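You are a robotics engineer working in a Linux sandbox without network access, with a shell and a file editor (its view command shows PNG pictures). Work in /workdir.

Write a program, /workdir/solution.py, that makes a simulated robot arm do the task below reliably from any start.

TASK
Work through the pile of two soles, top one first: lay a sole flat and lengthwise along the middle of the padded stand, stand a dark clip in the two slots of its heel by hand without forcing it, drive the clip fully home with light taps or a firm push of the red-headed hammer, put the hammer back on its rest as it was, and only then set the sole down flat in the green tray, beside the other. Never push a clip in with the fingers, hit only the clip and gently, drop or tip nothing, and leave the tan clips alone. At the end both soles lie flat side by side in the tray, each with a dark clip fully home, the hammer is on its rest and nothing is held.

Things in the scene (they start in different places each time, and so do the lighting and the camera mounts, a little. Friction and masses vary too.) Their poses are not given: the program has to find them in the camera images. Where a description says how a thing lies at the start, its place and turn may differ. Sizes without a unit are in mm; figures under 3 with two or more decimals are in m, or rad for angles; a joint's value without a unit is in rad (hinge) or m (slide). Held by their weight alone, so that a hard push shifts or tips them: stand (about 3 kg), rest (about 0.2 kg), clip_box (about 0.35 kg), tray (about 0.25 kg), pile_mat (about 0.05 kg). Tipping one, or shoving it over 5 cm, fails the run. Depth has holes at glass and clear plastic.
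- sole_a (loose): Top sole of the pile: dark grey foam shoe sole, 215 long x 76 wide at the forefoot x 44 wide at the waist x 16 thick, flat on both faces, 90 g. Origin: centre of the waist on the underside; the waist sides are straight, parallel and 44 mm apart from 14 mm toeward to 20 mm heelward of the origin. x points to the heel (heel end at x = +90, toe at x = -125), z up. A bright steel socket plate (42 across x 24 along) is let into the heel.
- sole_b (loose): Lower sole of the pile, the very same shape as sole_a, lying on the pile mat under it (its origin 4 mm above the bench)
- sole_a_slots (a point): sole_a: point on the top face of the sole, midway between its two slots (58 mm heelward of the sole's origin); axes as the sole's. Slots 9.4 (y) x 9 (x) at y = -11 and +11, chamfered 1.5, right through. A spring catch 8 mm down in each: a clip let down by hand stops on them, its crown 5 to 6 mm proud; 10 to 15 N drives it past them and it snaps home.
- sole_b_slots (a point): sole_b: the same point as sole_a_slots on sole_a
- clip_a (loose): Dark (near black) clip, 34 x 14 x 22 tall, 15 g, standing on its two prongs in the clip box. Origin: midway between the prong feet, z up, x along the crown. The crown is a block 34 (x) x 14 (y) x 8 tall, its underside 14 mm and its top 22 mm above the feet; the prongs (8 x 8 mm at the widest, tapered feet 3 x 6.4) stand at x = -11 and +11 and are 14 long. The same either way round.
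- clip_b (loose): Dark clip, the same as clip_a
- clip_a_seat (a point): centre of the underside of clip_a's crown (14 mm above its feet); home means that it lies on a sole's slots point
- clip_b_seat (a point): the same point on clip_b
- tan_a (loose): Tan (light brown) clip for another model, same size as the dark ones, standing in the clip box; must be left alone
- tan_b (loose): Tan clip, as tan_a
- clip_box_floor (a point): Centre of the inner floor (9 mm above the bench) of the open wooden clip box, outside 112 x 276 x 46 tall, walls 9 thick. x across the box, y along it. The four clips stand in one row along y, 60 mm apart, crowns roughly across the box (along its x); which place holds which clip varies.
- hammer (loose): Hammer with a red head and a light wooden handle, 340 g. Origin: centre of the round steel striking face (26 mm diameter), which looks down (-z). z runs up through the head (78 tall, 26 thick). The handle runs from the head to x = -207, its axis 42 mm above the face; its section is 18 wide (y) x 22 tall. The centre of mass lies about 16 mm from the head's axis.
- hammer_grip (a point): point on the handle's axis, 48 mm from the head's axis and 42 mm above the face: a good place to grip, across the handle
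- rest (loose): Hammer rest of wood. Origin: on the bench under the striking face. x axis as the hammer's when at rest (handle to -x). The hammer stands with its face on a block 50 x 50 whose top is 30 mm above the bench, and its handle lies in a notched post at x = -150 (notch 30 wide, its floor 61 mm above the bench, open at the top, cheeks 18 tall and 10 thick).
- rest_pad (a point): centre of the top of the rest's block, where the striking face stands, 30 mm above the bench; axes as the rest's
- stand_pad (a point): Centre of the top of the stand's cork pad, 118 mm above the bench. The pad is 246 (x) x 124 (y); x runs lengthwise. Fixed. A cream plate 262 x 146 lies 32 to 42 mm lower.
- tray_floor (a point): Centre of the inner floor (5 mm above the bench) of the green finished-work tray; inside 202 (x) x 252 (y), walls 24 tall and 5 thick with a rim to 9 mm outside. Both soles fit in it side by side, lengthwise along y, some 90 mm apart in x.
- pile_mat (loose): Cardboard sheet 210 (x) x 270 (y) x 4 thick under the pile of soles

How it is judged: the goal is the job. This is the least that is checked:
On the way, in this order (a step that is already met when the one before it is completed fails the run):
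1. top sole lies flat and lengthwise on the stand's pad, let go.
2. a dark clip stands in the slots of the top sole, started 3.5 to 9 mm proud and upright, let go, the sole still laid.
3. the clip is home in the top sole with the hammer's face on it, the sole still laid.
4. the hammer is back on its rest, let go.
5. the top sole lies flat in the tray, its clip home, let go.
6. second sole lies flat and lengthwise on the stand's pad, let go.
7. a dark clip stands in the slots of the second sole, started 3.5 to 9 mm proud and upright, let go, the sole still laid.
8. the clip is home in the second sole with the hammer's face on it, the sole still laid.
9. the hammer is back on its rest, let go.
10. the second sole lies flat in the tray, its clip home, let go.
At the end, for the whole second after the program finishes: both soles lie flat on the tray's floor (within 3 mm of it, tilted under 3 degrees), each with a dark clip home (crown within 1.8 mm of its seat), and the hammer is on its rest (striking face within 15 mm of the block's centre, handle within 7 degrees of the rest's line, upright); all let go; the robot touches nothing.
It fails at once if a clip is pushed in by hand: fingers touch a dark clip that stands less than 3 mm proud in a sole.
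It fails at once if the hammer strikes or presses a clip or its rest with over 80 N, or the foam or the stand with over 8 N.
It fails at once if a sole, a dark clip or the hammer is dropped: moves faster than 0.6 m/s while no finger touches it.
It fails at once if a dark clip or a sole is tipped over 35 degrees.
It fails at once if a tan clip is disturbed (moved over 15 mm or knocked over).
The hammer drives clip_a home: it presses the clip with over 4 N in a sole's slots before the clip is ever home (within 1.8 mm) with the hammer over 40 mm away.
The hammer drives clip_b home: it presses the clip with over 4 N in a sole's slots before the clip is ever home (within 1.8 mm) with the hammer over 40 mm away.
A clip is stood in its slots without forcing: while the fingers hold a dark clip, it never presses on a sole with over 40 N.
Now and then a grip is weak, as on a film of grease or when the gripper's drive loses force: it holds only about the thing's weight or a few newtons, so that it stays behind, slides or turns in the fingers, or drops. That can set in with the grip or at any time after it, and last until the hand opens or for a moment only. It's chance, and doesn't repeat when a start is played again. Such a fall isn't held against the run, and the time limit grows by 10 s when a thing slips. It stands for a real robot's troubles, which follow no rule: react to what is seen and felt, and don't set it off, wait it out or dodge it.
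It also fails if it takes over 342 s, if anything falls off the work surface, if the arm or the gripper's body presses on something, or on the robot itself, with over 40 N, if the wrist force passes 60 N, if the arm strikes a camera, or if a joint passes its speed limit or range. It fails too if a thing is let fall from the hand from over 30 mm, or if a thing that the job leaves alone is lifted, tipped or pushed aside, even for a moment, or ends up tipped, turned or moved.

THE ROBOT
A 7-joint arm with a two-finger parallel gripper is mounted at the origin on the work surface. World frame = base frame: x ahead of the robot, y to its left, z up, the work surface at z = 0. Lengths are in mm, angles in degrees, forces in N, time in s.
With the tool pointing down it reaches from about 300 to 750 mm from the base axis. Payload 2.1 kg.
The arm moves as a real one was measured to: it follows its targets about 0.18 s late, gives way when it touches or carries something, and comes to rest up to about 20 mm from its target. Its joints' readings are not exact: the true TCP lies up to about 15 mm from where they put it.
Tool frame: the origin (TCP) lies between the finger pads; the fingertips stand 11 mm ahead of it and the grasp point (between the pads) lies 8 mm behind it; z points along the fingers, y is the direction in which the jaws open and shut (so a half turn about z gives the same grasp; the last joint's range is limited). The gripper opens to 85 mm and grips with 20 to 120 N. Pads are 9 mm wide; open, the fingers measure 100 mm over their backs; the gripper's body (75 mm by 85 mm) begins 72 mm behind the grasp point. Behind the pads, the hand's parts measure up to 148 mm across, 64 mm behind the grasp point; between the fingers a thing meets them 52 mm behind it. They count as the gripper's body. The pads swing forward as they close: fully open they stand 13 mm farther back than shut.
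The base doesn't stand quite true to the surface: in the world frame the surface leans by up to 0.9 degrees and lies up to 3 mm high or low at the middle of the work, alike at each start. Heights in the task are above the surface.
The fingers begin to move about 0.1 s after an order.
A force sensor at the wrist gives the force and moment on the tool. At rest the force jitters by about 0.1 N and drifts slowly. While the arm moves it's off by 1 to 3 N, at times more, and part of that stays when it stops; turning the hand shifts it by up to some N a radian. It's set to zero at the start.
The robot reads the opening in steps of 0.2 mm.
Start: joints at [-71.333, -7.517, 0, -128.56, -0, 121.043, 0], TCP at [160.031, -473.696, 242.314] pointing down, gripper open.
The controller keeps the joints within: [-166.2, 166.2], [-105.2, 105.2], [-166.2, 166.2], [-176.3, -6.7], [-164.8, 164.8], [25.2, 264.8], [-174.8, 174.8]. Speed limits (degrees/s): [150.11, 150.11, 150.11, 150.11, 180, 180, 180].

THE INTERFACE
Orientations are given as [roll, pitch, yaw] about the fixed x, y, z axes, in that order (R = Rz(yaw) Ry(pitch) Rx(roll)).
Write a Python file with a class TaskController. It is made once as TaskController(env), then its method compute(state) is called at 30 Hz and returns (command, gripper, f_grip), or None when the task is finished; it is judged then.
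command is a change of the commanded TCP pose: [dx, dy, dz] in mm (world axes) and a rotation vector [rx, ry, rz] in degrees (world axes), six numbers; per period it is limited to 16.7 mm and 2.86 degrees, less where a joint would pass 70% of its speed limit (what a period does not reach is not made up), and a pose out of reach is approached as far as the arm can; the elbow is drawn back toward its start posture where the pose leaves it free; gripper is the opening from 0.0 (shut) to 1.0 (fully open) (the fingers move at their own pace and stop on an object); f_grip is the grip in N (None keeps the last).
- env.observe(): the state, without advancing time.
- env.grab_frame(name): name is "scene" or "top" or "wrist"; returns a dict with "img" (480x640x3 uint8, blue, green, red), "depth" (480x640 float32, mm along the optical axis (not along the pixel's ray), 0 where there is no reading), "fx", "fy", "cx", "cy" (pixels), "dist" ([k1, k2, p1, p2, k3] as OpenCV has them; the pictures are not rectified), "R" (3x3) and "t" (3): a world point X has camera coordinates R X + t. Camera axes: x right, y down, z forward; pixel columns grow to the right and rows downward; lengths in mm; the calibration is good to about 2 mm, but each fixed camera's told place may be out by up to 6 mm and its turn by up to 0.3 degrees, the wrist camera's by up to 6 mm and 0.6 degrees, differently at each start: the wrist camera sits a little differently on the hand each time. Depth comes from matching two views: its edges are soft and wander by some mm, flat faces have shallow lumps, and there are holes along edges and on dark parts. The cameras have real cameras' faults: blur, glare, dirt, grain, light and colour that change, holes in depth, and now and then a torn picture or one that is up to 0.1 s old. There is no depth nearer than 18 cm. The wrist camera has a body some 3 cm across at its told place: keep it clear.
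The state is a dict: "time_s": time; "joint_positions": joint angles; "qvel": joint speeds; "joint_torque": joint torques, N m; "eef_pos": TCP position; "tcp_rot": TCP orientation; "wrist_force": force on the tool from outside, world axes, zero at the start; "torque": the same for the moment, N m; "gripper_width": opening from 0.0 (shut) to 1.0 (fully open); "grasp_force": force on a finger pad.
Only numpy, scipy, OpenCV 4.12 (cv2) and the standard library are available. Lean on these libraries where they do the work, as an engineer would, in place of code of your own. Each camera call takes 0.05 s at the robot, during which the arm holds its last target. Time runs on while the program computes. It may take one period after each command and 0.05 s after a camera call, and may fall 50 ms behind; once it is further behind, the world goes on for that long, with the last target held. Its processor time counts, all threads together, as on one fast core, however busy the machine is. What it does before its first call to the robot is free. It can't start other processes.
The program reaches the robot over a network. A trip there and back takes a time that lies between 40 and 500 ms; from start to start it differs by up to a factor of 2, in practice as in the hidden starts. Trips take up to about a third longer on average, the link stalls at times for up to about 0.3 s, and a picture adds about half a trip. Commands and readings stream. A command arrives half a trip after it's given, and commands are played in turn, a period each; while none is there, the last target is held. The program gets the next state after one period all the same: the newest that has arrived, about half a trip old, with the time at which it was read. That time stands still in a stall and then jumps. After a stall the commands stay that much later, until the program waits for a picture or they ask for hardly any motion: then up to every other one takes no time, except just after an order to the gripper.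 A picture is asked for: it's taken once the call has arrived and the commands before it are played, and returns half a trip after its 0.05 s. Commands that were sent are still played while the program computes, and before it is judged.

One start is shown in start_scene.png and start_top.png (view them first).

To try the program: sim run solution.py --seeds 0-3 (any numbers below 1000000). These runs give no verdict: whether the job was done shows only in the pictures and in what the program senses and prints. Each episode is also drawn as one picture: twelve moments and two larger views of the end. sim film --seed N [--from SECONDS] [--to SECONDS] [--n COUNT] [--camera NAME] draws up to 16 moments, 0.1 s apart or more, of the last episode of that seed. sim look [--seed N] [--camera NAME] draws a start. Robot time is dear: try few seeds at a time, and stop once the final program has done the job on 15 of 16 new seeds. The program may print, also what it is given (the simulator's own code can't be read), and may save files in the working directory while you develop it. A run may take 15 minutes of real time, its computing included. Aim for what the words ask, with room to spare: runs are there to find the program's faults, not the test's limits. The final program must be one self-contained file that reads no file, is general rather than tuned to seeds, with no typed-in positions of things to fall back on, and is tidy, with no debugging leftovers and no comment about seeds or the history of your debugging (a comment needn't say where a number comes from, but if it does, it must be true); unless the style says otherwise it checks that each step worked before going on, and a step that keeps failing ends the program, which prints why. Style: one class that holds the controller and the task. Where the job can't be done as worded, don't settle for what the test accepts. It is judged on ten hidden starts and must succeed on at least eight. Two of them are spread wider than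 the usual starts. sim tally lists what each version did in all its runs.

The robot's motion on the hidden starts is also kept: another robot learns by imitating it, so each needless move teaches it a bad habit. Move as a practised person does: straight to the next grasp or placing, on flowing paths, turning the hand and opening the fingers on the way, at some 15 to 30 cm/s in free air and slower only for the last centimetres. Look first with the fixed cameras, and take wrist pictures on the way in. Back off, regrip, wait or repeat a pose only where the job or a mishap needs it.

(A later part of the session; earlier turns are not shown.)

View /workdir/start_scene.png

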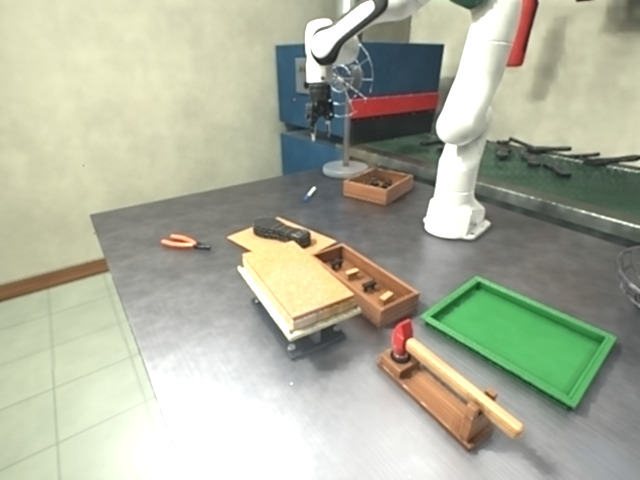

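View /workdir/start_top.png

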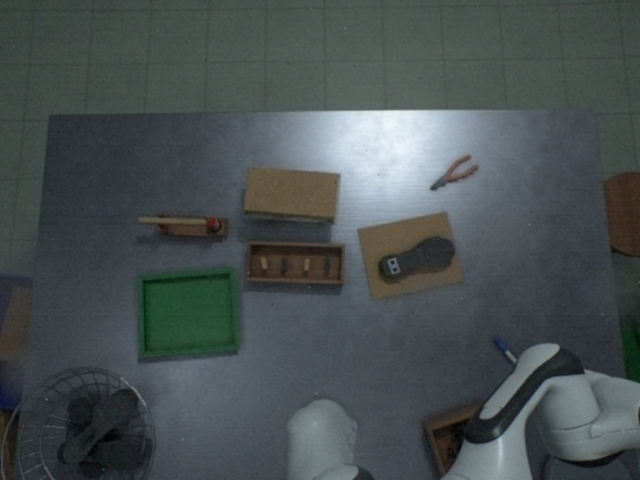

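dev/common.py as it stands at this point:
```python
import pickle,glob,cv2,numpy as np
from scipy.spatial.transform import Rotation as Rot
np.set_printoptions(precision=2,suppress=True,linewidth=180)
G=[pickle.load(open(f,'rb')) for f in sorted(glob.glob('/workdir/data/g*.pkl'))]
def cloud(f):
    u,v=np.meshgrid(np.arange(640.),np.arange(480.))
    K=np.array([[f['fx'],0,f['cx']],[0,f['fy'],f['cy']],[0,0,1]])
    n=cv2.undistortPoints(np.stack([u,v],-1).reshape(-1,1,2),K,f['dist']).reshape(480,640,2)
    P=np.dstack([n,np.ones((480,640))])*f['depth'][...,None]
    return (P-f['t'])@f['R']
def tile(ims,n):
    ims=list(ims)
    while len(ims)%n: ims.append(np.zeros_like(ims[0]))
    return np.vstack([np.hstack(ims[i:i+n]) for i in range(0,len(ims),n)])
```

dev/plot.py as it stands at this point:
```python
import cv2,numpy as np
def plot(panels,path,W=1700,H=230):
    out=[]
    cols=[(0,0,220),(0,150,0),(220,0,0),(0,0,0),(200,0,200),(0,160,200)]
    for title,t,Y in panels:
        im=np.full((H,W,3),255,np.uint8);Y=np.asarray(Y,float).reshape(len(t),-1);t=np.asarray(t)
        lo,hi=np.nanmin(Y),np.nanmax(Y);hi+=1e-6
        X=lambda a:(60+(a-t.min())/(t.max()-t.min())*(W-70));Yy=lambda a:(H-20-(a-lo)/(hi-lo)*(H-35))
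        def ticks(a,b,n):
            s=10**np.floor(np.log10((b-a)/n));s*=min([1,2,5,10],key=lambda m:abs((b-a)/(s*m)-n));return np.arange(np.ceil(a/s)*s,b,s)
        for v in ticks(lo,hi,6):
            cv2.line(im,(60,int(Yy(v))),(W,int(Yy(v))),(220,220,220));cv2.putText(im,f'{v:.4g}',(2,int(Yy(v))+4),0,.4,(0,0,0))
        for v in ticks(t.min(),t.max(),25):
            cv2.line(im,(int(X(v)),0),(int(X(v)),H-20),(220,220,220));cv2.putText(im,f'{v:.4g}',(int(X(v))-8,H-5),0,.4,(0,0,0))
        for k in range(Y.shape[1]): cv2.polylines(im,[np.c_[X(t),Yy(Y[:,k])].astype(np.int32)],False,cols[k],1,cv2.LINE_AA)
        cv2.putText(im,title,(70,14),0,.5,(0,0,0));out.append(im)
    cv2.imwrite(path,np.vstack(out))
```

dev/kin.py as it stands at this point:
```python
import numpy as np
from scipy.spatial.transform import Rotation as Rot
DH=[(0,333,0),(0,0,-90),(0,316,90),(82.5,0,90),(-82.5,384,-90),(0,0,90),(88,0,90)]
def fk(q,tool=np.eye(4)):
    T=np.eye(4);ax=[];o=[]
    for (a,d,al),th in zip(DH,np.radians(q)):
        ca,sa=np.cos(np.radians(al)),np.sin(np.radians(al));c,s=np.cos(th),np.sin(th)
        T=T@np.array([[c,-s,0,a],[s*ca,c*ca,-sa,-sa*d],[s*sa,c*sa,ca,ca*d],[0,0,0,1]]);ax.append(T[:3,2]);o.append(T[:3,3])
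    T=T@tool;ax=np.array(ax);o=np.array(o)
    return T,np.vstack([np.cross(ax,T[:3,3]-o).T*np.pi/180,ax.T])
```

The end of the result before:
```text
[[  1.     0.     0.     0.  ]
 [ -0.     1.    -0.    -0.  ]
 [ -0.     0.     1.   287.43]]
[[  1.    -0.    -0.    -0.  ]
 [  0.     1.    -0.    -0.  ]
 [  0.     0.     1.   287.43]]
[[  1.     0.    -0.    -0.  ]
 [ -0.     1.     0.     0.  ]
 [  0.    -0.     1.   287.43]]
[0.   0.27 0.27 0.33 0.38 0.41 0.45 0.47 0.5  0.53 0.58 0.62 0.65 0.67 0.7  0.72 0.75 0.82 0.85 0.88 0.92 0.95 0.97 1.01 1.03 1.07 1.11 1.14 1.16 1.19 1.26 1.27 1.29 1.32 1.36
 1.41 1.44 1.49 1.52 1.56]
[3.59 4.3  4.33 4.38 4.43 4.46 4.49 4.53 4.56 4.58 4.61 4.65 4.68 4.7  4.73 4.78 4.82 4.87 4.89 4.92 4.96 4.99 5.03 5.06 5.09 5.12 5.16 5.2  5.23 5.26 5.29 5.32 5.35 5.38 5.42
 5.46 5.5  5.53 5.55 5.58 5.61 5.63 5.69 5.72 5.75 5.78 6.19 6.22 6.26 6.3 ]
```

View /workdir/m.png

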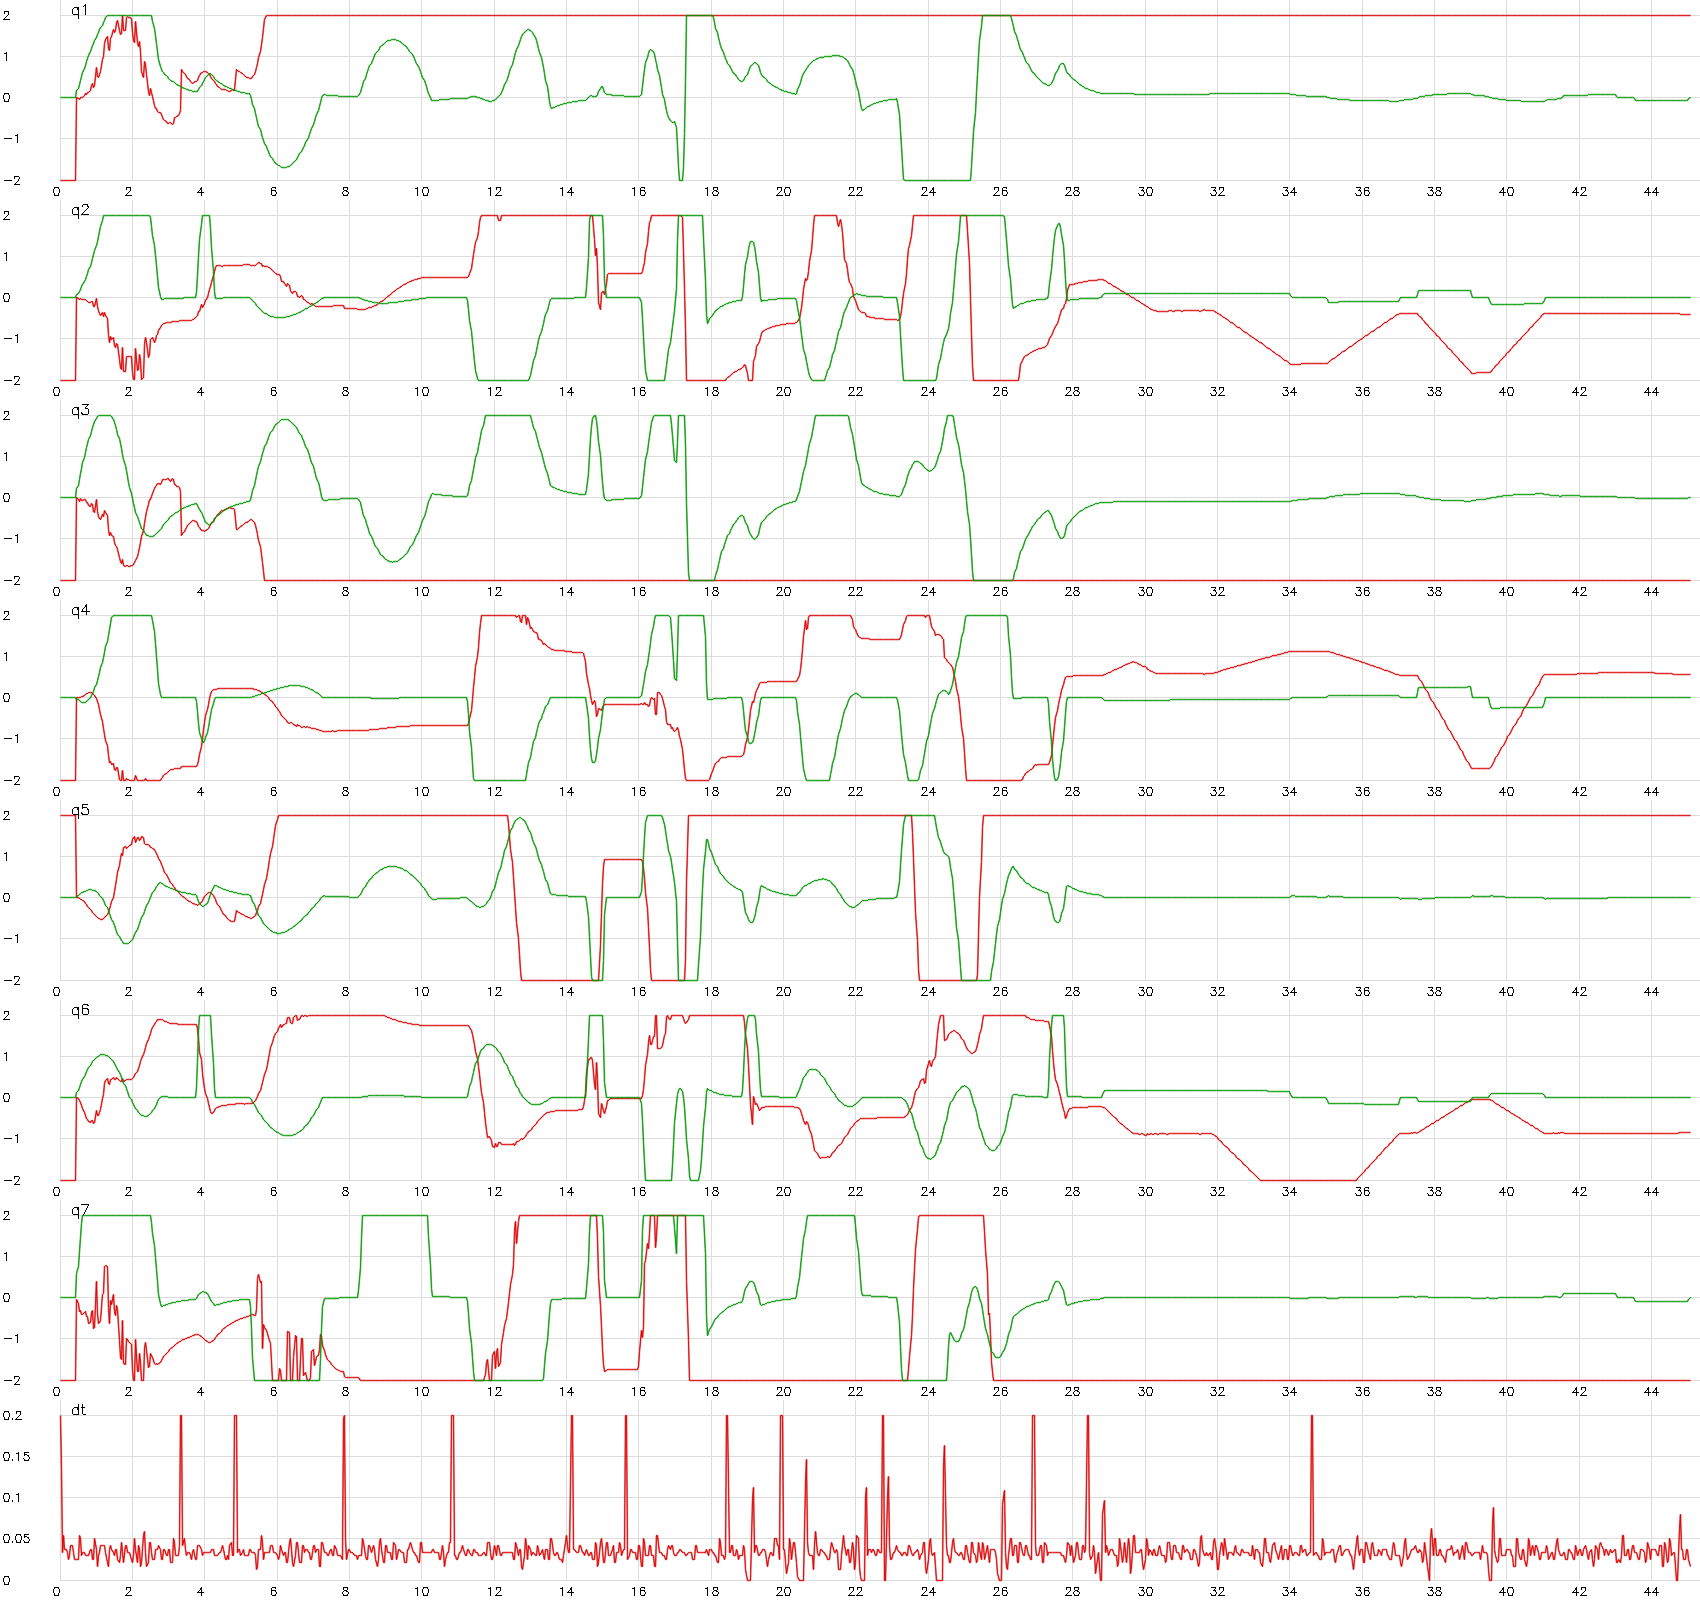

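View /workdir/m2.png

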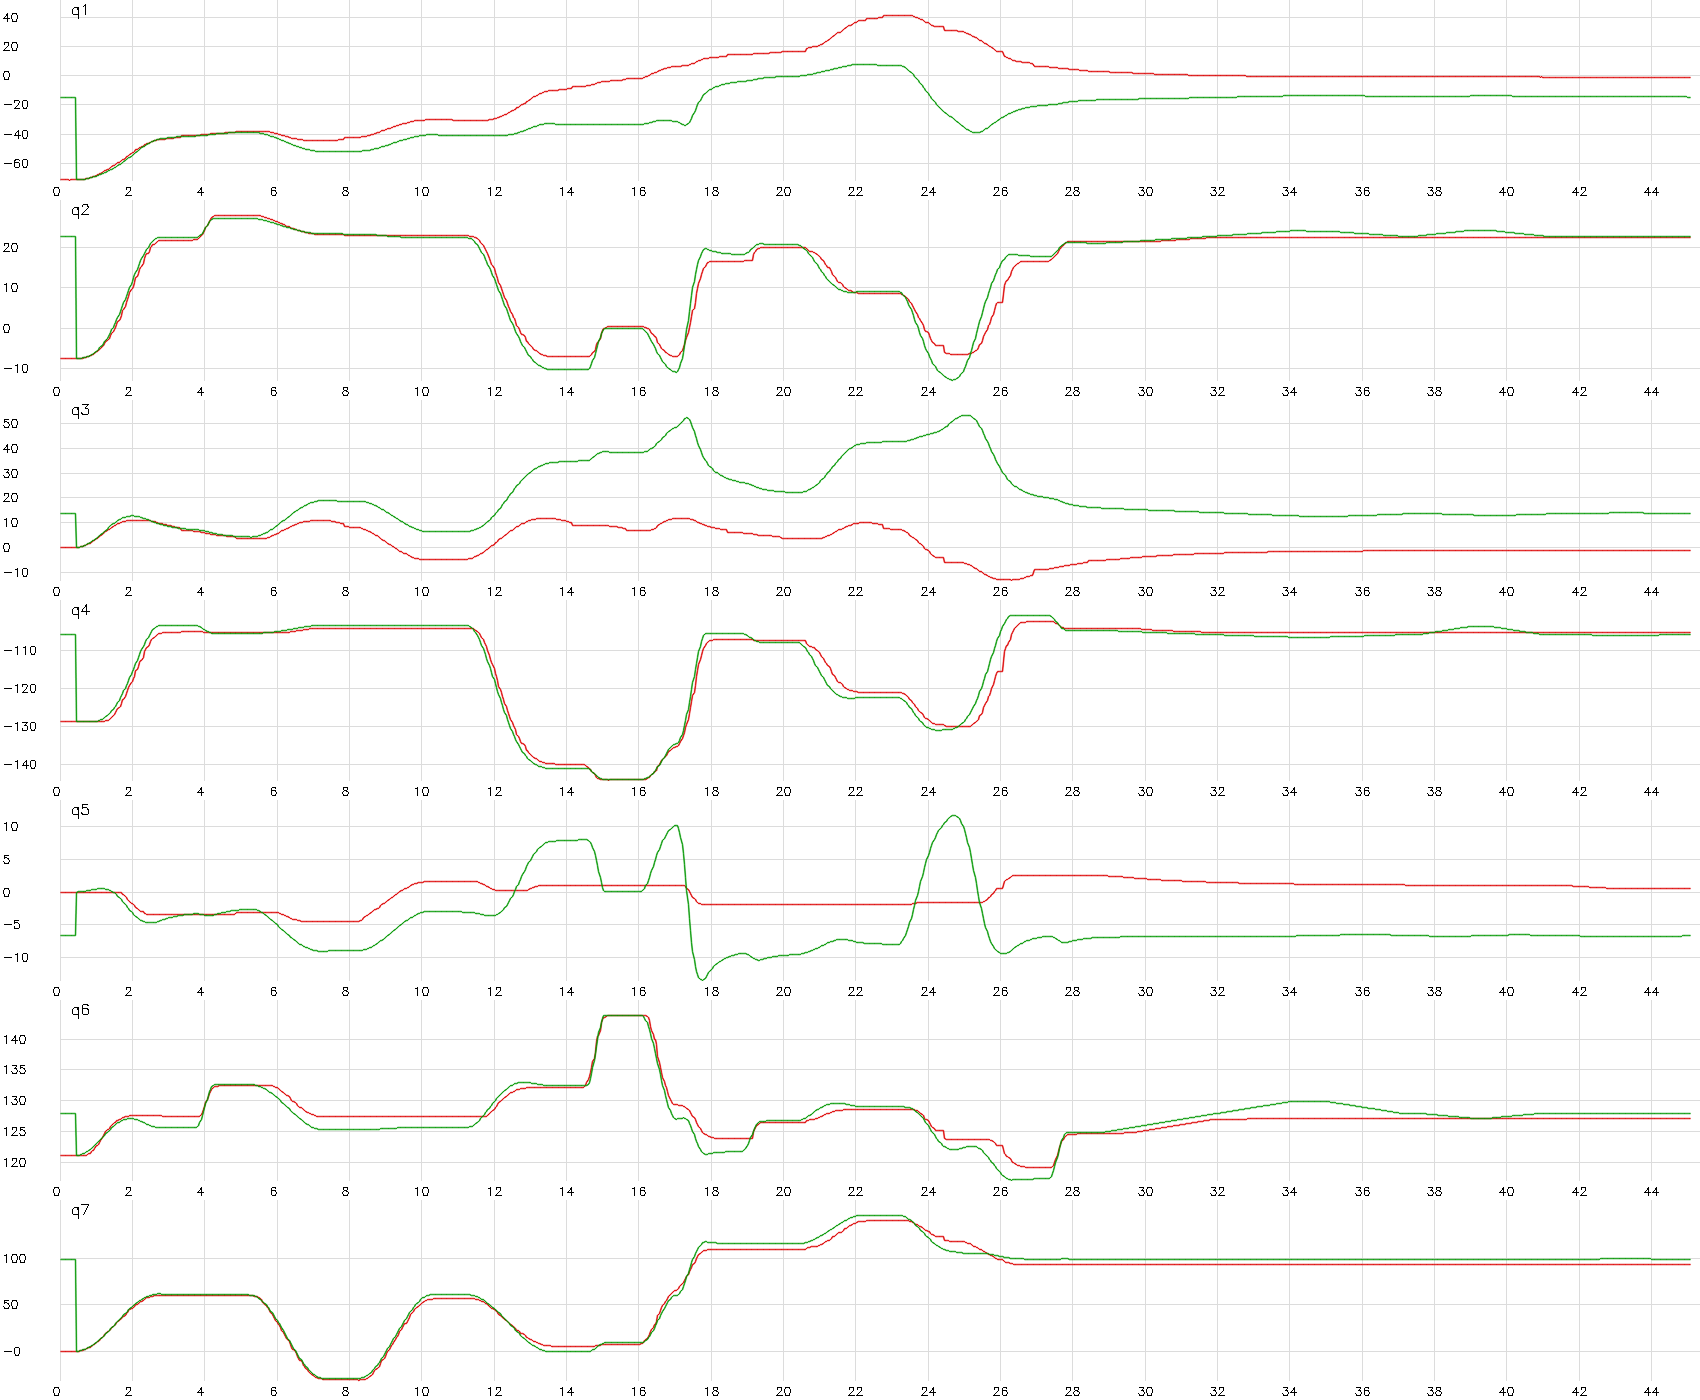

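```bash
cd /workdir/dev; cat > v6.py <<'E'
from common import *;from plot import plot;from kin import *
import kin
log,fr=pickle.load(open('/workdir/data/ex0.pkl','rb'))
tool=np.eye(4);tool[2,3]=287.43
Q=np.array([l[0]['joint_positions'] for l in log]);t=np.array([l[0]['time_s'] for l in log]);TAU=np.array([l[0]['joint_torque'] for l in log]);V=np.array([l[0]['qvel'] for l in log])
# gravity regressor
def greg(q):
    T=np.eye(4);Ts=[]
    for (a,d,al),th in zip(DH,np.radians(q)):
        ca,sa=np.cos(np.radians(al)),np.sin(np.radians(al));c,s=np.cos(th),np.sin(th)
        T=T@np.array([[c,-s,0,a],[s*ca,c*ca,-sa,-sa*d],[s*sa,c*sa,ca,ca*d],[0,0,0,1]]);Ts.append(T)
    Y=np.zeros((7,28))
    for j in range(7):
        for k in range(j,7):
            w=np.cross([0,0,9.81],Ts[j][:3,2])
            Y[j,4*k]=w@(Ts[k][:3,3]-Ts[j][:3,3])/1000;Y[j,4*k+1:4*k+4]=w@Ts[k][:3,:3]
    return Y
Y=np.array([greg(q) for q in Q]);k=t<37
A=np.concatenate([Y,np.array([np.diag(np.tanh(v/1.)) for v in V])],2)
th=np.linalg.lstsq(A[k].reshape(-1,35),TAU[k].ravel(),rcond=1e-5)[0];print(th[28:])
res=TAU-Y@th[:28]
plot([(f'tau{j+1}',t,np.c_[np.clip(res[:,j],-3,3),np.clip(V[:,j]/5,-2,2)]) for j in range(7)],'/workdir/m.png',H=200)
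q0=Q[0]
for kk in (0.005,0.01,0.015,0.02,0.03):
  for w in ([0,0,1,0,0,0,0],[0,1,1,1,1,1,0],):
    q=q0.copy();QC=[];tp=t[0]
    for (st,p,quat,g) in log:
        T,J=fk(q,tool);e=np.r_[p-T[:3,3],(Rot.from_quat(quat)*Rot.from_matrix(T[:3,:3]).inv()).as_rotvec(degrees=True)]
        Ji=np.linalg.pinv(J);q=q+Ji@e+(np.eye(7)-Ji@J)@((q0-q)*w)*kk*(st['time_s']-tp)*30;tp=st['time_s']
        QC.append(q)
    QC=np.array(QC);print(kk,w,np.abs(Q[14:]-QC[:-14]).mean(0))
E
python3 v6.py
```

View /workdir/m.png

```text
[0.69 1.18 0.88 1.33 0.75 0.53 0.54]
0.005 [0, 0, 1, 0, 0, 0, 0] [7.24 1.02 7.6  1.22 2.43 1.25 2.31]
0.005 [0, 1, 1, 1, 1, 1, 0] [5.83 0.99 6.1  1.22 1.93 1.24 1.99]
0.01 [0, 0, 1, 0, 0, 0, 0] [3.36 0.98 3.53 1.22 1.27 1.23 1.64]
0.01 [0, 1, 1, 1, 1, 1, 0] [2.39 0.99 2.5  1.22 1.   1.23 1.49]
0.015 [0, 0, 1, 0, 0, 0, 0] [1.57 0.99 1.68 1.22 0.87 1.23 1.39]
0.015 [0, 1, 1, 1, 1, 1, 0] [1.17 1.01 1.24 1.22 0.83 1.23 1.31]
0.02 [0, 0, 1, 0, 0, 0, 0] [0.94 1.   0.98 1.22 0.8  1.23 1.27]
0.02 [0, 1, 1, 1, 1, 1, 0] [1.04 1.01 1.03 1.22 0.92 1.22 1.26]
0.03 [0, 0, 1, 0, 0, 0, 0] [1.59 1.01 1.56 1.22 0.97 1.22 1.21]
0.03 [0, 1, 1, 1, 1, 1, 0] [1.98 1.01 1.98 1.22 1.1  1.22 1.26]
```

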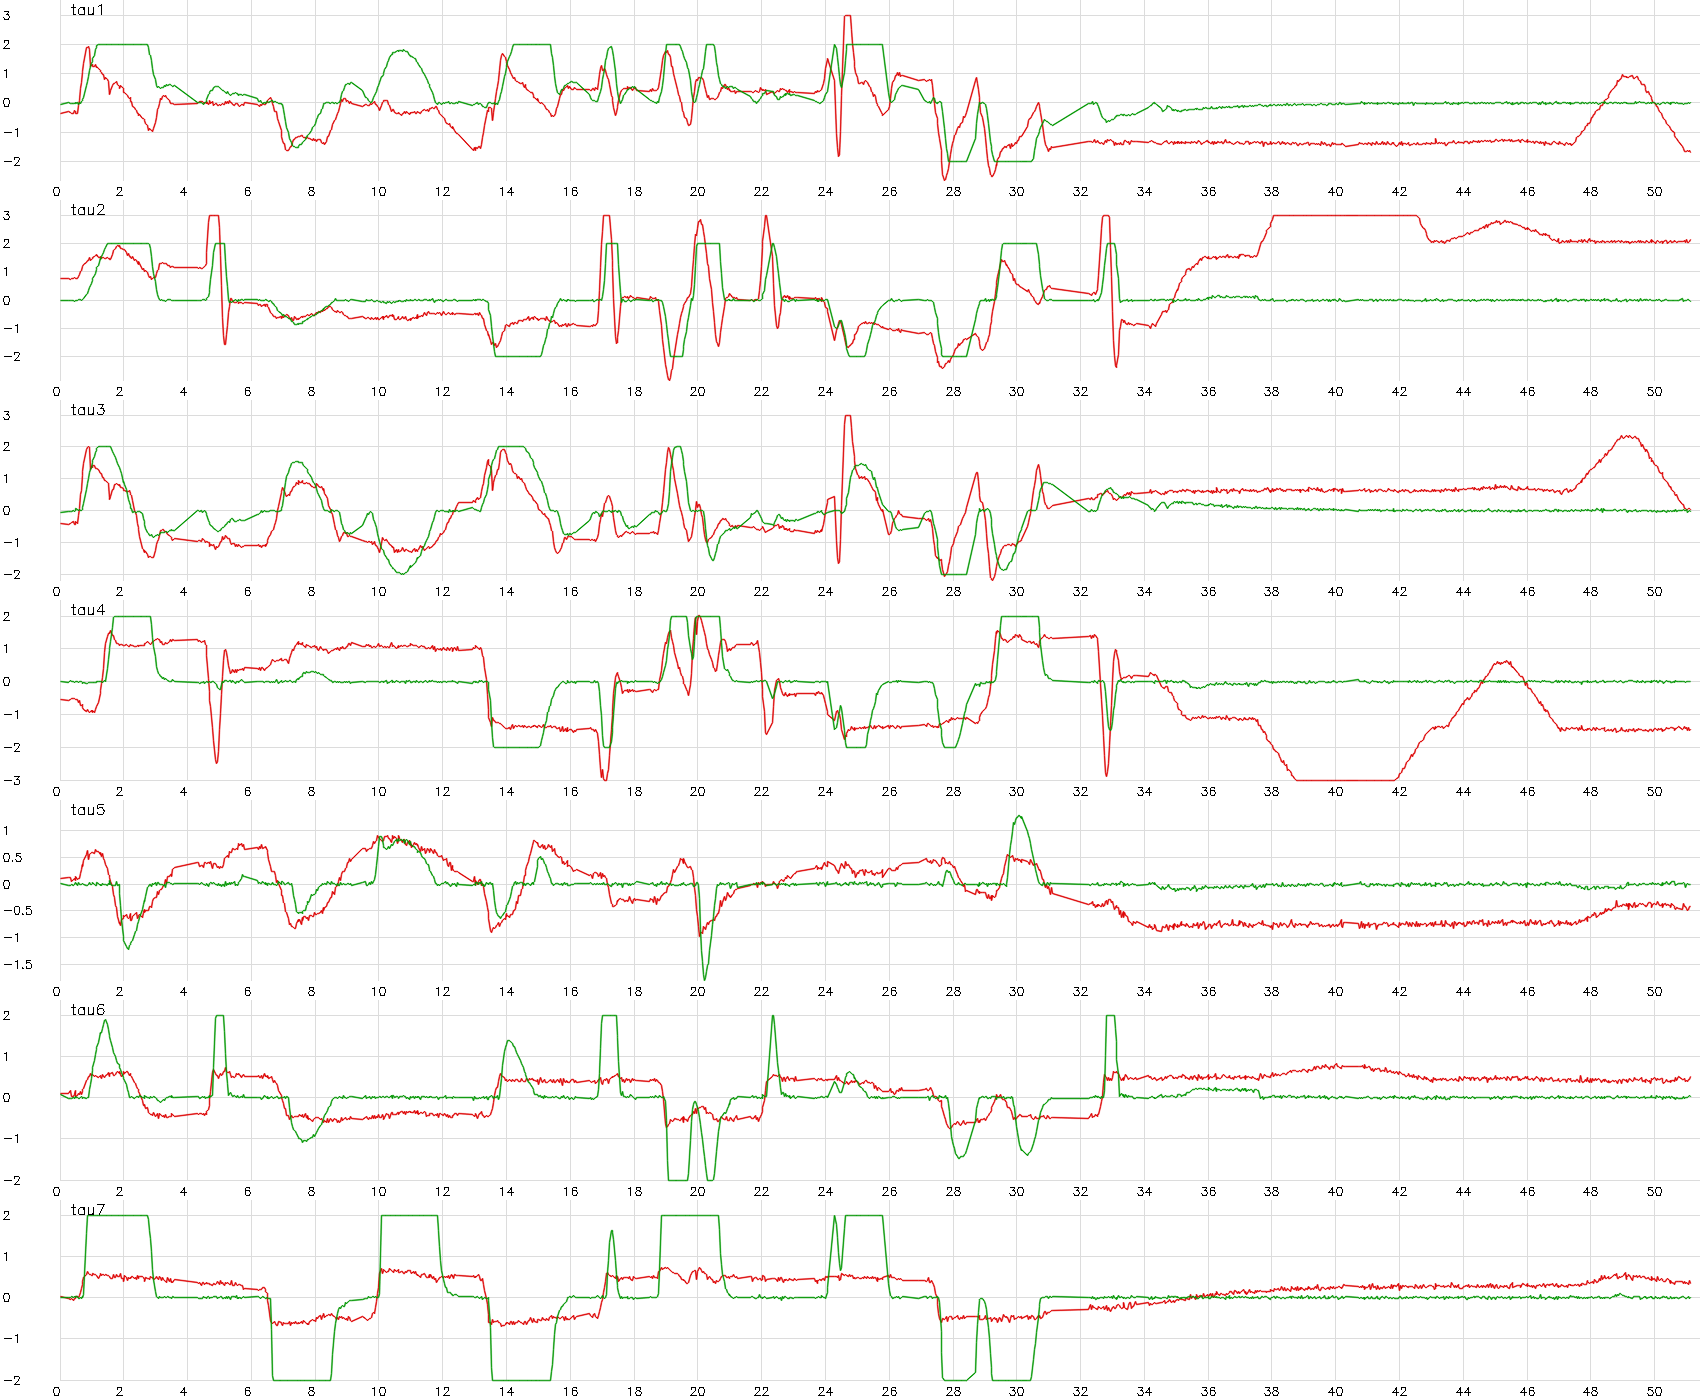

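```bash
cd /workdir/dev; cat >> v6.py <<'E'
from scipy.optimize import least_squares
C=np.array([l[1] for l in log])
idx=[i for i in range(20,len(log)) if np.abs(C[i]-C[i-20]).max()<1e-6 and np.abs(log[i][2]-log[i-20][2]).max()<1e-6][::2]
S=[]
for i in idx:
    T,J=fk(Q[i],tool);e=np.r_[(C[i]-T[:3,3])/1000,(Rot.from_quat(log[i][2])*Rot.from_matrix(T[:3,:3]).inv()).as_rotvec()]
    J=J.copy();J[:3]*=180/np.pi/1000
    Jf=fk(Q[i])[1];Jf[:3]*=180/np.pi/1000
    n=np.linalg.svd(J)[2][-1];S.append((Jf,np.linalg.pinv(J)@e,n,res[i],Y[i]))
def f(x,show=False):
    r=[]
    for Jf,dq,n,tau,y in S:
        K=Jf.T@np.diag([x[0]]*3+[x[1]]*3)@Jf+np.diag([40,30,50,25,35,25,10])*x[2]
        a=K@dq-tau+x[3:10]+y@np.r_[np.zeros(4),x[10:34]];b=K@n;r.append(a-b*(a@b)/(b@b))
    return np.r_[np.ravel(r),x[10:]*3]
x=least_squares(f,np.r_[400,15,1,np.zeros(31)]).x;print(x[:10],x[10:],f(x)[:-24].reshape(-1,7).std(0))
E
python3 v6.py | tail -3
```

```text
0.03 [0, 0, 1, 0, 0, 0, 0] [1.59 1.01 1.56 1.22 0.97 1.22 1.21]
0.03 [0, 1, 1, 1, 1, 1, 0] [1.98 1.01 1.98 1.22 1.1  1.22 1.26]
[398.65   9.22   0.85  -0.73  -3.03   0.29   3.97   0.57   1.06   0.05] [-0.    0.07  0.06  0.   -0.02  0.01  0.03 -0.06 -0.02  0.15 -0.05 -0.03 -0.05  0.27 -0.04 -0.05 -0.05 -0.13 -0.16  0.04 -0.06  0.03 -0.02  0.16] [0.25 0.12 0.19 0.15 0.2  0.11 0.12]
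```

```bash
cd /workdir/dev; cat > surr.py <<'E'
import numpy as np
from kin import DH
from scipy.spatial.transform import Rotation as Rot
MASS=[4.97,.647,3.229,3.588,1.226,1.667,2.0];COM=np.array([[0,0,-.05],[0,-.03,0],[.03,.04,-.07],[-.05,.1,.03],[-.01,.04,-.04],[.06,-.01,-.01],[0,0,.15]])
KQ=np.array([40,30,50,25,35,25,10.]);DQ=np.array([4,6,5,5,3,2,1.])
def frames(q):
    T=np.eye(4);Ts=[]
    for (a,d,al),th in zip(DH,q):
        a/=1000;d/=1000
        ca,sa=np.cos(np.radians(al)),np.sin(np.radians(al));c,s=np.cos(th),np.sin(th)
        T=T@np.array([[c,-s,0,a],[s*ca,c*ca,-sa,-sa*d],[s*sa,c*sa,ca,ca*d],[0,0,0,1]]);Ts.append(T)
    return np.array(Ts)
def jac(Ts,p): return np.vstack([np.cross(Ts[:,:3,2],p-Ts[:,:3,3]).T,Ts[:,:3,2].T])
def tcp(Ts,L=.28743): return Ts[6,:3,3]+L*Ts[6,:3,2]
P0=dict(kx=400,kr=15,kq=1,d=1,L=.107,fr=np.array([.8,1.1,.85,1.3,.75,.47,.5]),bias=np.zeros(7),load=2.,kn=.02,delay=1)
class Arm:
    def __init__(s,q,P=P0):
        s.q=np.radians(q);s.qd=s.q.copy();s.v=np.zeros(7);s.P=P;s.f=np.zeros(7);s.hist=[];s.ext=np.zeros(3)
    def step(s,p,R):
        P=s.P;Ts=frames(s.qd);x=tcp(Ts);J=jac(Ts,x);Ji=np.linalg.pinv(J)
        e=np.r_[p/1000-x,Rot.from_matrix(R@Ts[6,:3,:3].T).as_rotvec()]
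        n=np.zeros(7);n[2]=-s.qd[2]*P['kn'];s.qd=s.qd+Ji@e+n-Ji@(J@n)
        s.hist.append(s.qd);qd=s.hist[max(0,len(s.hist)-1-P['delay'])]
        Ts=frames(s.q);Jf=jac(Ts,tcp(Ts,P['L']));M=np.eye(7)*.12
        for k in range(7):
            Jk=jac(Ts,Ts[k,:3,3]+Ts[k,:3,:3]@COM[k])[:3];Jk[:,k+1:]=0;M+=MASS[k]*Jk.T@Jk
        K=Jf.T@np.diag([P['kx']]*3+[P['kr']]*3)@Jf+np.diag(KQ*P['kq']);D=P['d']*(Jf.T@np.diag([37]*3+[2]*3)@Jf+np.diag(DQ))
        b=P['bias']+jac(Ts,tcp(Ts))[:3].T@(np.array([0,0,-P['load']])+s.ext)
        h=1/60;W=np.linalg.inv(M+h*D+h*h*K);Wh=W*h
        for _ in range(2):
            v=W@(M@s.v+h*(K@(qd-s.q)+b+s.f))
            for it in range(5):
                for j in range(7):
                    nf=min(max(s.f[j]-v[j]/Wh[j,j],-P['fr'][j]),P['fr'][j]);v=v+Wh[:,j]*(nf-s.f[j]);s.f[j]=nf
            s.v=v;s.q=s.q+h*v
    def pose(s):
        Ts=frames(s.q);return tcp(Ts)*1000,Ts[6,:3,:3]
E
cat > fit.py <<'E'
from common import *;from plot import plot;from surr import *
from scipy.optimize import least_squares
log,fr=pickle.load(open('/workdir/data/ex0.pkl','rb'))
t=np.array([l[0]['time_s'] for l in log]);p=np.array([l[0]['eef_pos'] for l in log]);C=np.array([l[1] for l in log]);RC=Rot.from_quat([l[2] for l in log]);RM=Rot.from_euler('xyz',[l[0]['tcp_rot'] for l in log],degrees=True)
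i=np.arange(len(t));seg=np.r_[0,np.cumsum([any(a<f[3]['time_s']-.05<b+.05 for f in fr) and b-a>.2 for a,b in zip(t[:-1],t[1:])])]
tp=np.zeros(len(t))
for s in set(seg): k=seg==s;tp[k]=i[k]/30+np.median(t[k]-i[k]/30)+.28
tt=np.arange(0,37.4,1/30);ci=np.clip(np.searchsorted(tp,tt)-1,0,None);RCm=RC.as_matrix()
ti=np.clip(np.searchsorted(t,tt),0,len(t)-1)
still=np.array([np.abs(C[c]-C[max(c-12,0)]).max()<5 for c in ci])&(abs(t[ti]-tt)<.06)
def run(x):
    P=dict(P0,kx=x[0]*400,kr=x[1]*15,kq=x[2],load=x[3],bias=x[4:11],kn=x[11]*.02,fr=P0['fr']*x[12:19])
    a=Arm(log[0][0]['joint_positions'],P);o=[];r=[]
    for c in ci: a.step(C[c],RCm[c]);pp,R=a.pose();o.append(pp);r.append(R)
    return np.array(o),Rot.from_matrix(r)
x0=np.r_[1,1,1,2,np.zeros(7),1,np.ones(7)]
def f(x):
    o,r=run(x);return np.r_[np.c_[o-p[ti],3*(r*RM[ti].inv()).as_rotvec(degrees=True)][still].ravel(),(x-x0)*np.r_[10,10,10,1,np.ones(7)*3,10,np.ones(7)*30]]
x=least_squares(lambda y:f(y-1),x0+1,diff_step=.02,max_nfev=7,loss='soft_l1').x-1;print(x,f(x)[:-19].reshape(-1,6).std(0))
o,r=run(x)
plot([(f'e{j}',tt,np.clip(np.c_[p[ti,j]-C[ci,j],o[:,j]-C[ci,j]],-15,15)) for j in range(3)]+[(f'r{j}',tt,np.clip(np.c_[(RM[ti]*RC[ci].inv()).as_rotvec(degrees=True)[:,j],(r*RC[ci].inv()).as_rotvec(degrees=True)[:,j]],-3,3)) for j in range(3)],'/workdir/m.png')
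E
time OMP_NUM_THREADS=1 python3 fit.py
```

View /workdir/m.png

```text
[ 1.23  1.08  0.94  2.72  0.26  0.14 -0.46  0.13 -0.12  0.17 -0.02  0.97  1.06  1.1   0.96  0.84  1.1   1.23  1.09] [0.44 0.52 0.62 0.32 0.39 0.89]

real	3m48.122s
user	3m47.351s
sys	0m0.609s
```

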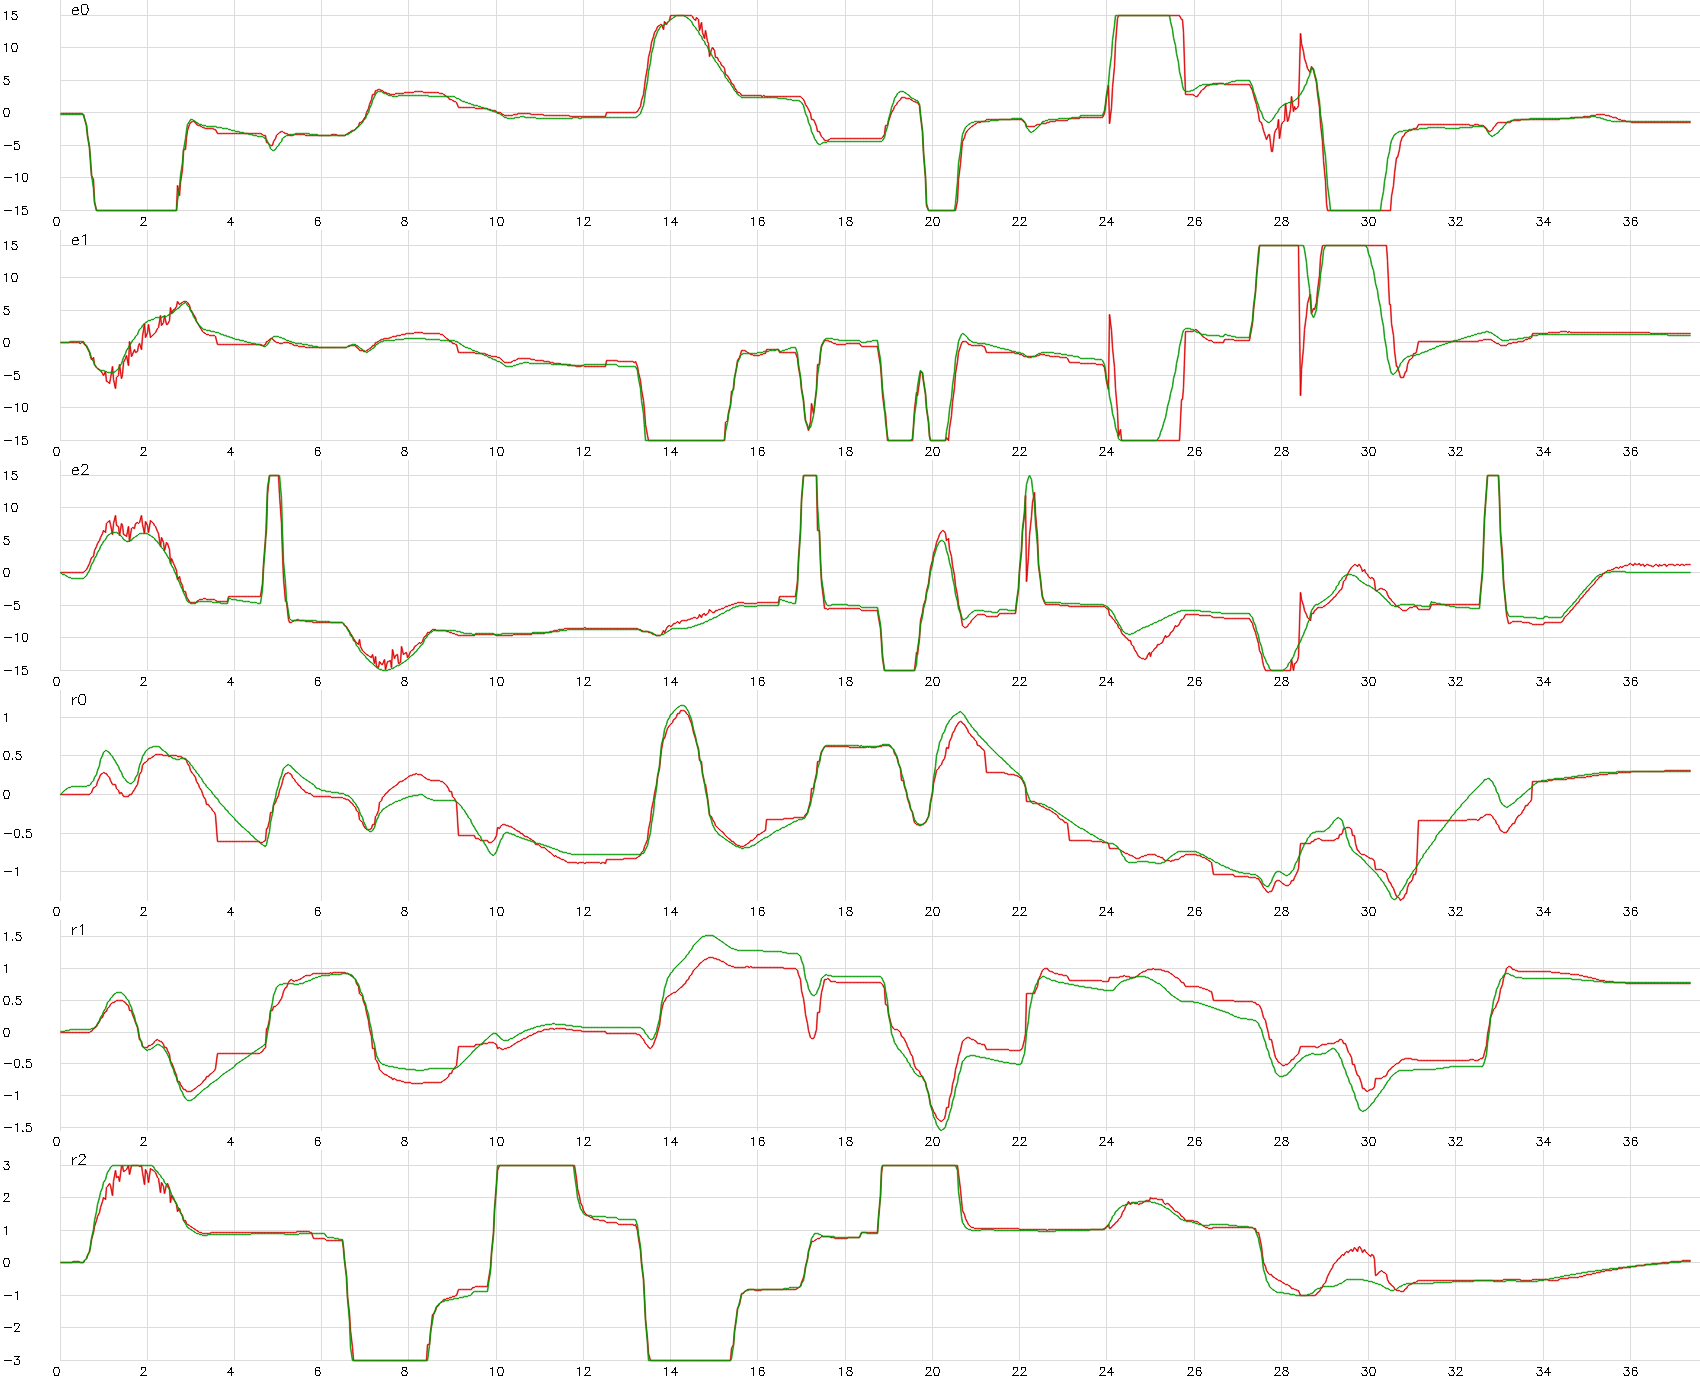

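```bash
cd /workdir/dev; cat > tune.py <<'E'
import os;os.environ['OMP_NUM_THREADS']='1'
from surr import *;import sys
from plot import plot
from multiprocessing import Pool
np.set_printoptions(precision=2,suppress=True,linewidth=180)
PF=dict(P0,kx=490,kr=16,kq=.94,load=2.7,bias=np.array([.26,.14,-.46,.13,-.12,.17,0]),fr=P0['fr']*[1.06,1.1,.96,.84,1.1,1.23,1.09])
FR=np.array([.85,1.2,.8,1.1,.8,.55,.55])
def down(y): return Rot.from_euler('xyz',[180,0,y],degrees=True)
def trial(a):
    seed,c=a
    rg=np.random.default_rng(seed);P=dict(PF,fr=PF['fr']*rg.uniform(.8,1.2,7),load=2.7+rg.normal()*1);nd=int(rg.uniform(4,11))
    arm=Arm([0,-5,0,-140,0,135,0],P);p,R=arm.pose();R=Rot.from_matrix(R)
    ref=[];marks=[]
    def mv(q,yaw,T):
        p0,R0=ref[-1];rv=(down(yaw)*R0.inv()).as_rotvec();n=int(T*30)
        for i in range(1,n+1): u=i/n;u=u*u*(3-2*u);ref.append((p0+u*(q-p0),Rot.from_rotvec(rv*u)*R0))
    def w(T): ref.extend([ref[-1]]*int(T*30))
    ref.append((p,R));A=np.array([450,rg.uniform(-100,100),30]);B=np.array([630,rg.uniform(-50,100),150]);y=rg.uniform(-15,15)
    mv(A+[0,0,80]+rg.normal(size=3)*5,y,1.5);w(.6);mv(A,y,1.1);w(.2);marks.append(len(ref));w(.8);mv(A+[0,0,150],y,.9);y=rg.uniform(-8,8);mv(B+[0,0,70]+rg.normal(size=3)*3,y,1.2);w(.6)
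    mv(B+[0,0,18]+rg.normal(size=3)*.7,y,.9);w(.6);p0=ref[-1][0]
    for i in range(1,46): u=min(i/12,1);ref.append((np.r_[p0[:2]+(B-p0)[:2]*u,p0[2]-i*c.get('v',.5)],ref[-1][1]))
    marks.append(len(ref)-45+int(12/c.get('v',.5)));w(.5)
    s=np.zeros(7);I=np.zeros(6);obs=[];cmds=[];E=[];off=np.zeros(6)
    for k,(p,R) in enumerate(ref):
        obs.append((arm.q.copy(),)+arm.pose());q,pm,Rm=obs[max(0,k-nd)]
        Ts=frames(q);J=jac(Ts,tcp(Ts));Jf=jac(Ts,tcp(Ts,.107));Ji=np.linalg.pinv(J)
        win=[ref[max(0,j)] for j in range(k-nd-9,k-nd-2)];PW=np.array([x[0] for x in win]);j=np.argmin(((PW-pm)**2).sum(1))
        e=np.r_[(PW[j]-pm)/1000,(win[3][1]*Rot.from_matrix(Rm).inv()).as_rotvec()]
        sp=np.linalg.norm(PW[-1]-PW[0])*5;g=1/(1+(sp/c['vs'])**2)
        d=np.r_[(p-ref[max(k-1,0)][0])/1000,(R*ref[max(k-1,0)][1].inv()).as_rotvec()]
        n=np.zeros(7);n[2]=-q[2]*.02;dq=Ji@d+c['null']*(n-Ji@(J@n))
        ew=e*np.r_[1,1,1,[c['wr']]*3]
        s=np.clip(s+np.degrees(dq)/c['w']+g*np.degrees(Ji@ew)*c['ks']/30,-1,1)
        K=Jf.T@np.diag([490]*3+[16]*3)@Jf+np.diag(KQ*.94)
        tgt=J@np.linalg.solve(K,FR*s*c['ff']+J[2]*2.7)
        off+=(tgt-off)*c.get('a',.4)
        I+=g*np.clip(e,-.005*np.r_[1,1,1,4,4,4],.005*np.r_[1,1,1,4,4,4])*np.r_[[c['ki']]*3,[c['kr']]*3]/30
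        I-=I*(1-g)*c.get('leak',0)/30
        o=off+I+np.r_[e[:3]*g*c.get('kp',0),0,0,0]
        arm.step(p+o[:3]*1000,(Rot.from_rotvec(o[3:])*R).as_matrix());pp,RR=arm.pose();rr=ref[max(k-4,0)]
        E.append(np.r_[pp-rr[0],(Rot.from_matrix(RR)*rr[1].inv()).as_rotvec(degrees=True)])
    E=np.array(E);return np.r_[E[marks[0]+4],E[marks[1]+4]],E
if __name__=='__main__':
    base=dict(vs=80,null=1,wr=.3,w=.15,ks=0,ff=0,ki=1.3,kr=.5)
    with Pool(4) as pl:
      for u in eval(sys.argv[1]):
        c=dict(base,**u);r=pl.map(trial,[(s,c) for s in range(16)]);m=np.array([x[0] for x in r]);print(u,'\n   ',np.sqrt((m**2).mean(0)),abs(m).max(0)[[0,1,2,6,7]],flush=True)
    plot([(str(i),np.arange(len(r[i][1]))/30,np.clip(r[i][1],-5,5)) for i in range(6)],'/workdir/m.png')
E
time python3 tune.py "[{},dict(kp=.4,ki=2),dict(ff=.9,ki=0,kr=0),dict(ff=.9),dict(ff=.9,null=0),dict(ff=.9,ks=20),dict(ff=.7,ks=20),dict(ff=.7,ks=50),dict(ff=.8,ks=20,leak=1),dict(ff=.8,ks=20,leak=1,kp=.3)]"
```

```text
{} 
    [2.4  2.5  1.56 0.42 0.2  0.25 0.88 0.68 1.99 0.34 0.38 0.54] [4.05 4.77 2.07 2.32 1.62]
{'kp': 0.4, 'ki': 2} 
    [2.01 1.9  2.11 0.42 0.19 0.34 0.81 0.52 1.52 0.34 0.4  0.51] [3.21 4.21 2.87 1.31 1.16]
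{'ff': 0.9, 'ki': 0, 'kr': 0} 
    [1.93 1.17 2.83 0.13 0.19 0.14 0.89 2.46 1.59 0.52 0.12 0.22] [3.15 2.73 4.28 1.69 4.4 ]
{'ff': 0.9} 
    [2.47 1.27 1.52 0.13 0.1  0.13 0.32 0.53 1.49 0.37 0.07 0.22] [3.55 3.17 1.93 0.69 1.32]
{'ff': 0.9, 'null': 0} 
    [2.33 2.25 1.52 0.12 0.1  0.18 0.31 0.53 1.47 0.24 0.07 0.27] [3.26 4.13 1.93 0.71 1.43]
{'ff': 0.9, 'ks': 20} 
    [1.74 0.86 1.22 0.12 0.18 0.13 0.54 0.54 1.34 0.11 0.1  0.12] [2.51 2.25 1.69 1.02 1.08]
{'ff': 0.7, 'ks': 20} 
    [1.86 1.2  1.31 0.2  0.14 0.26 0.63 0.42 1.66 0.12 0.15 0.13] [3.06 2.85 1.88 1.42 1.12]
{'ff': 0.7, 'ks': 50} 
    [1.07 1.08 1.06 0.21 0.12 0.26 1.25 0.4  2.42 0.09 0.14 0.11] [1.97 2.47 2.36 2.11 0.85]
{'ff': 0.8, 'ks': 20, 'leak': 1} 
    [1.8  0.94 1.54 0.14 0.18 0.17 0.48 0.4  1.35 0.11 0.09 0.12] [2.61 2.46 2.16 0.86 0.92]
{'ff': 0.8, 'ks': 20, 'leak': 1, 'kp': 0.3} 
    [1.71 0.82 1.69 0.14 0.19 0.17 0.47 0.36 1.33 0.11 0.09 0.11] [2.38 2.24 2.35 0.81 0.73]

real	0m37.580s
user	2m14.243s
sys	0m0.306s
```

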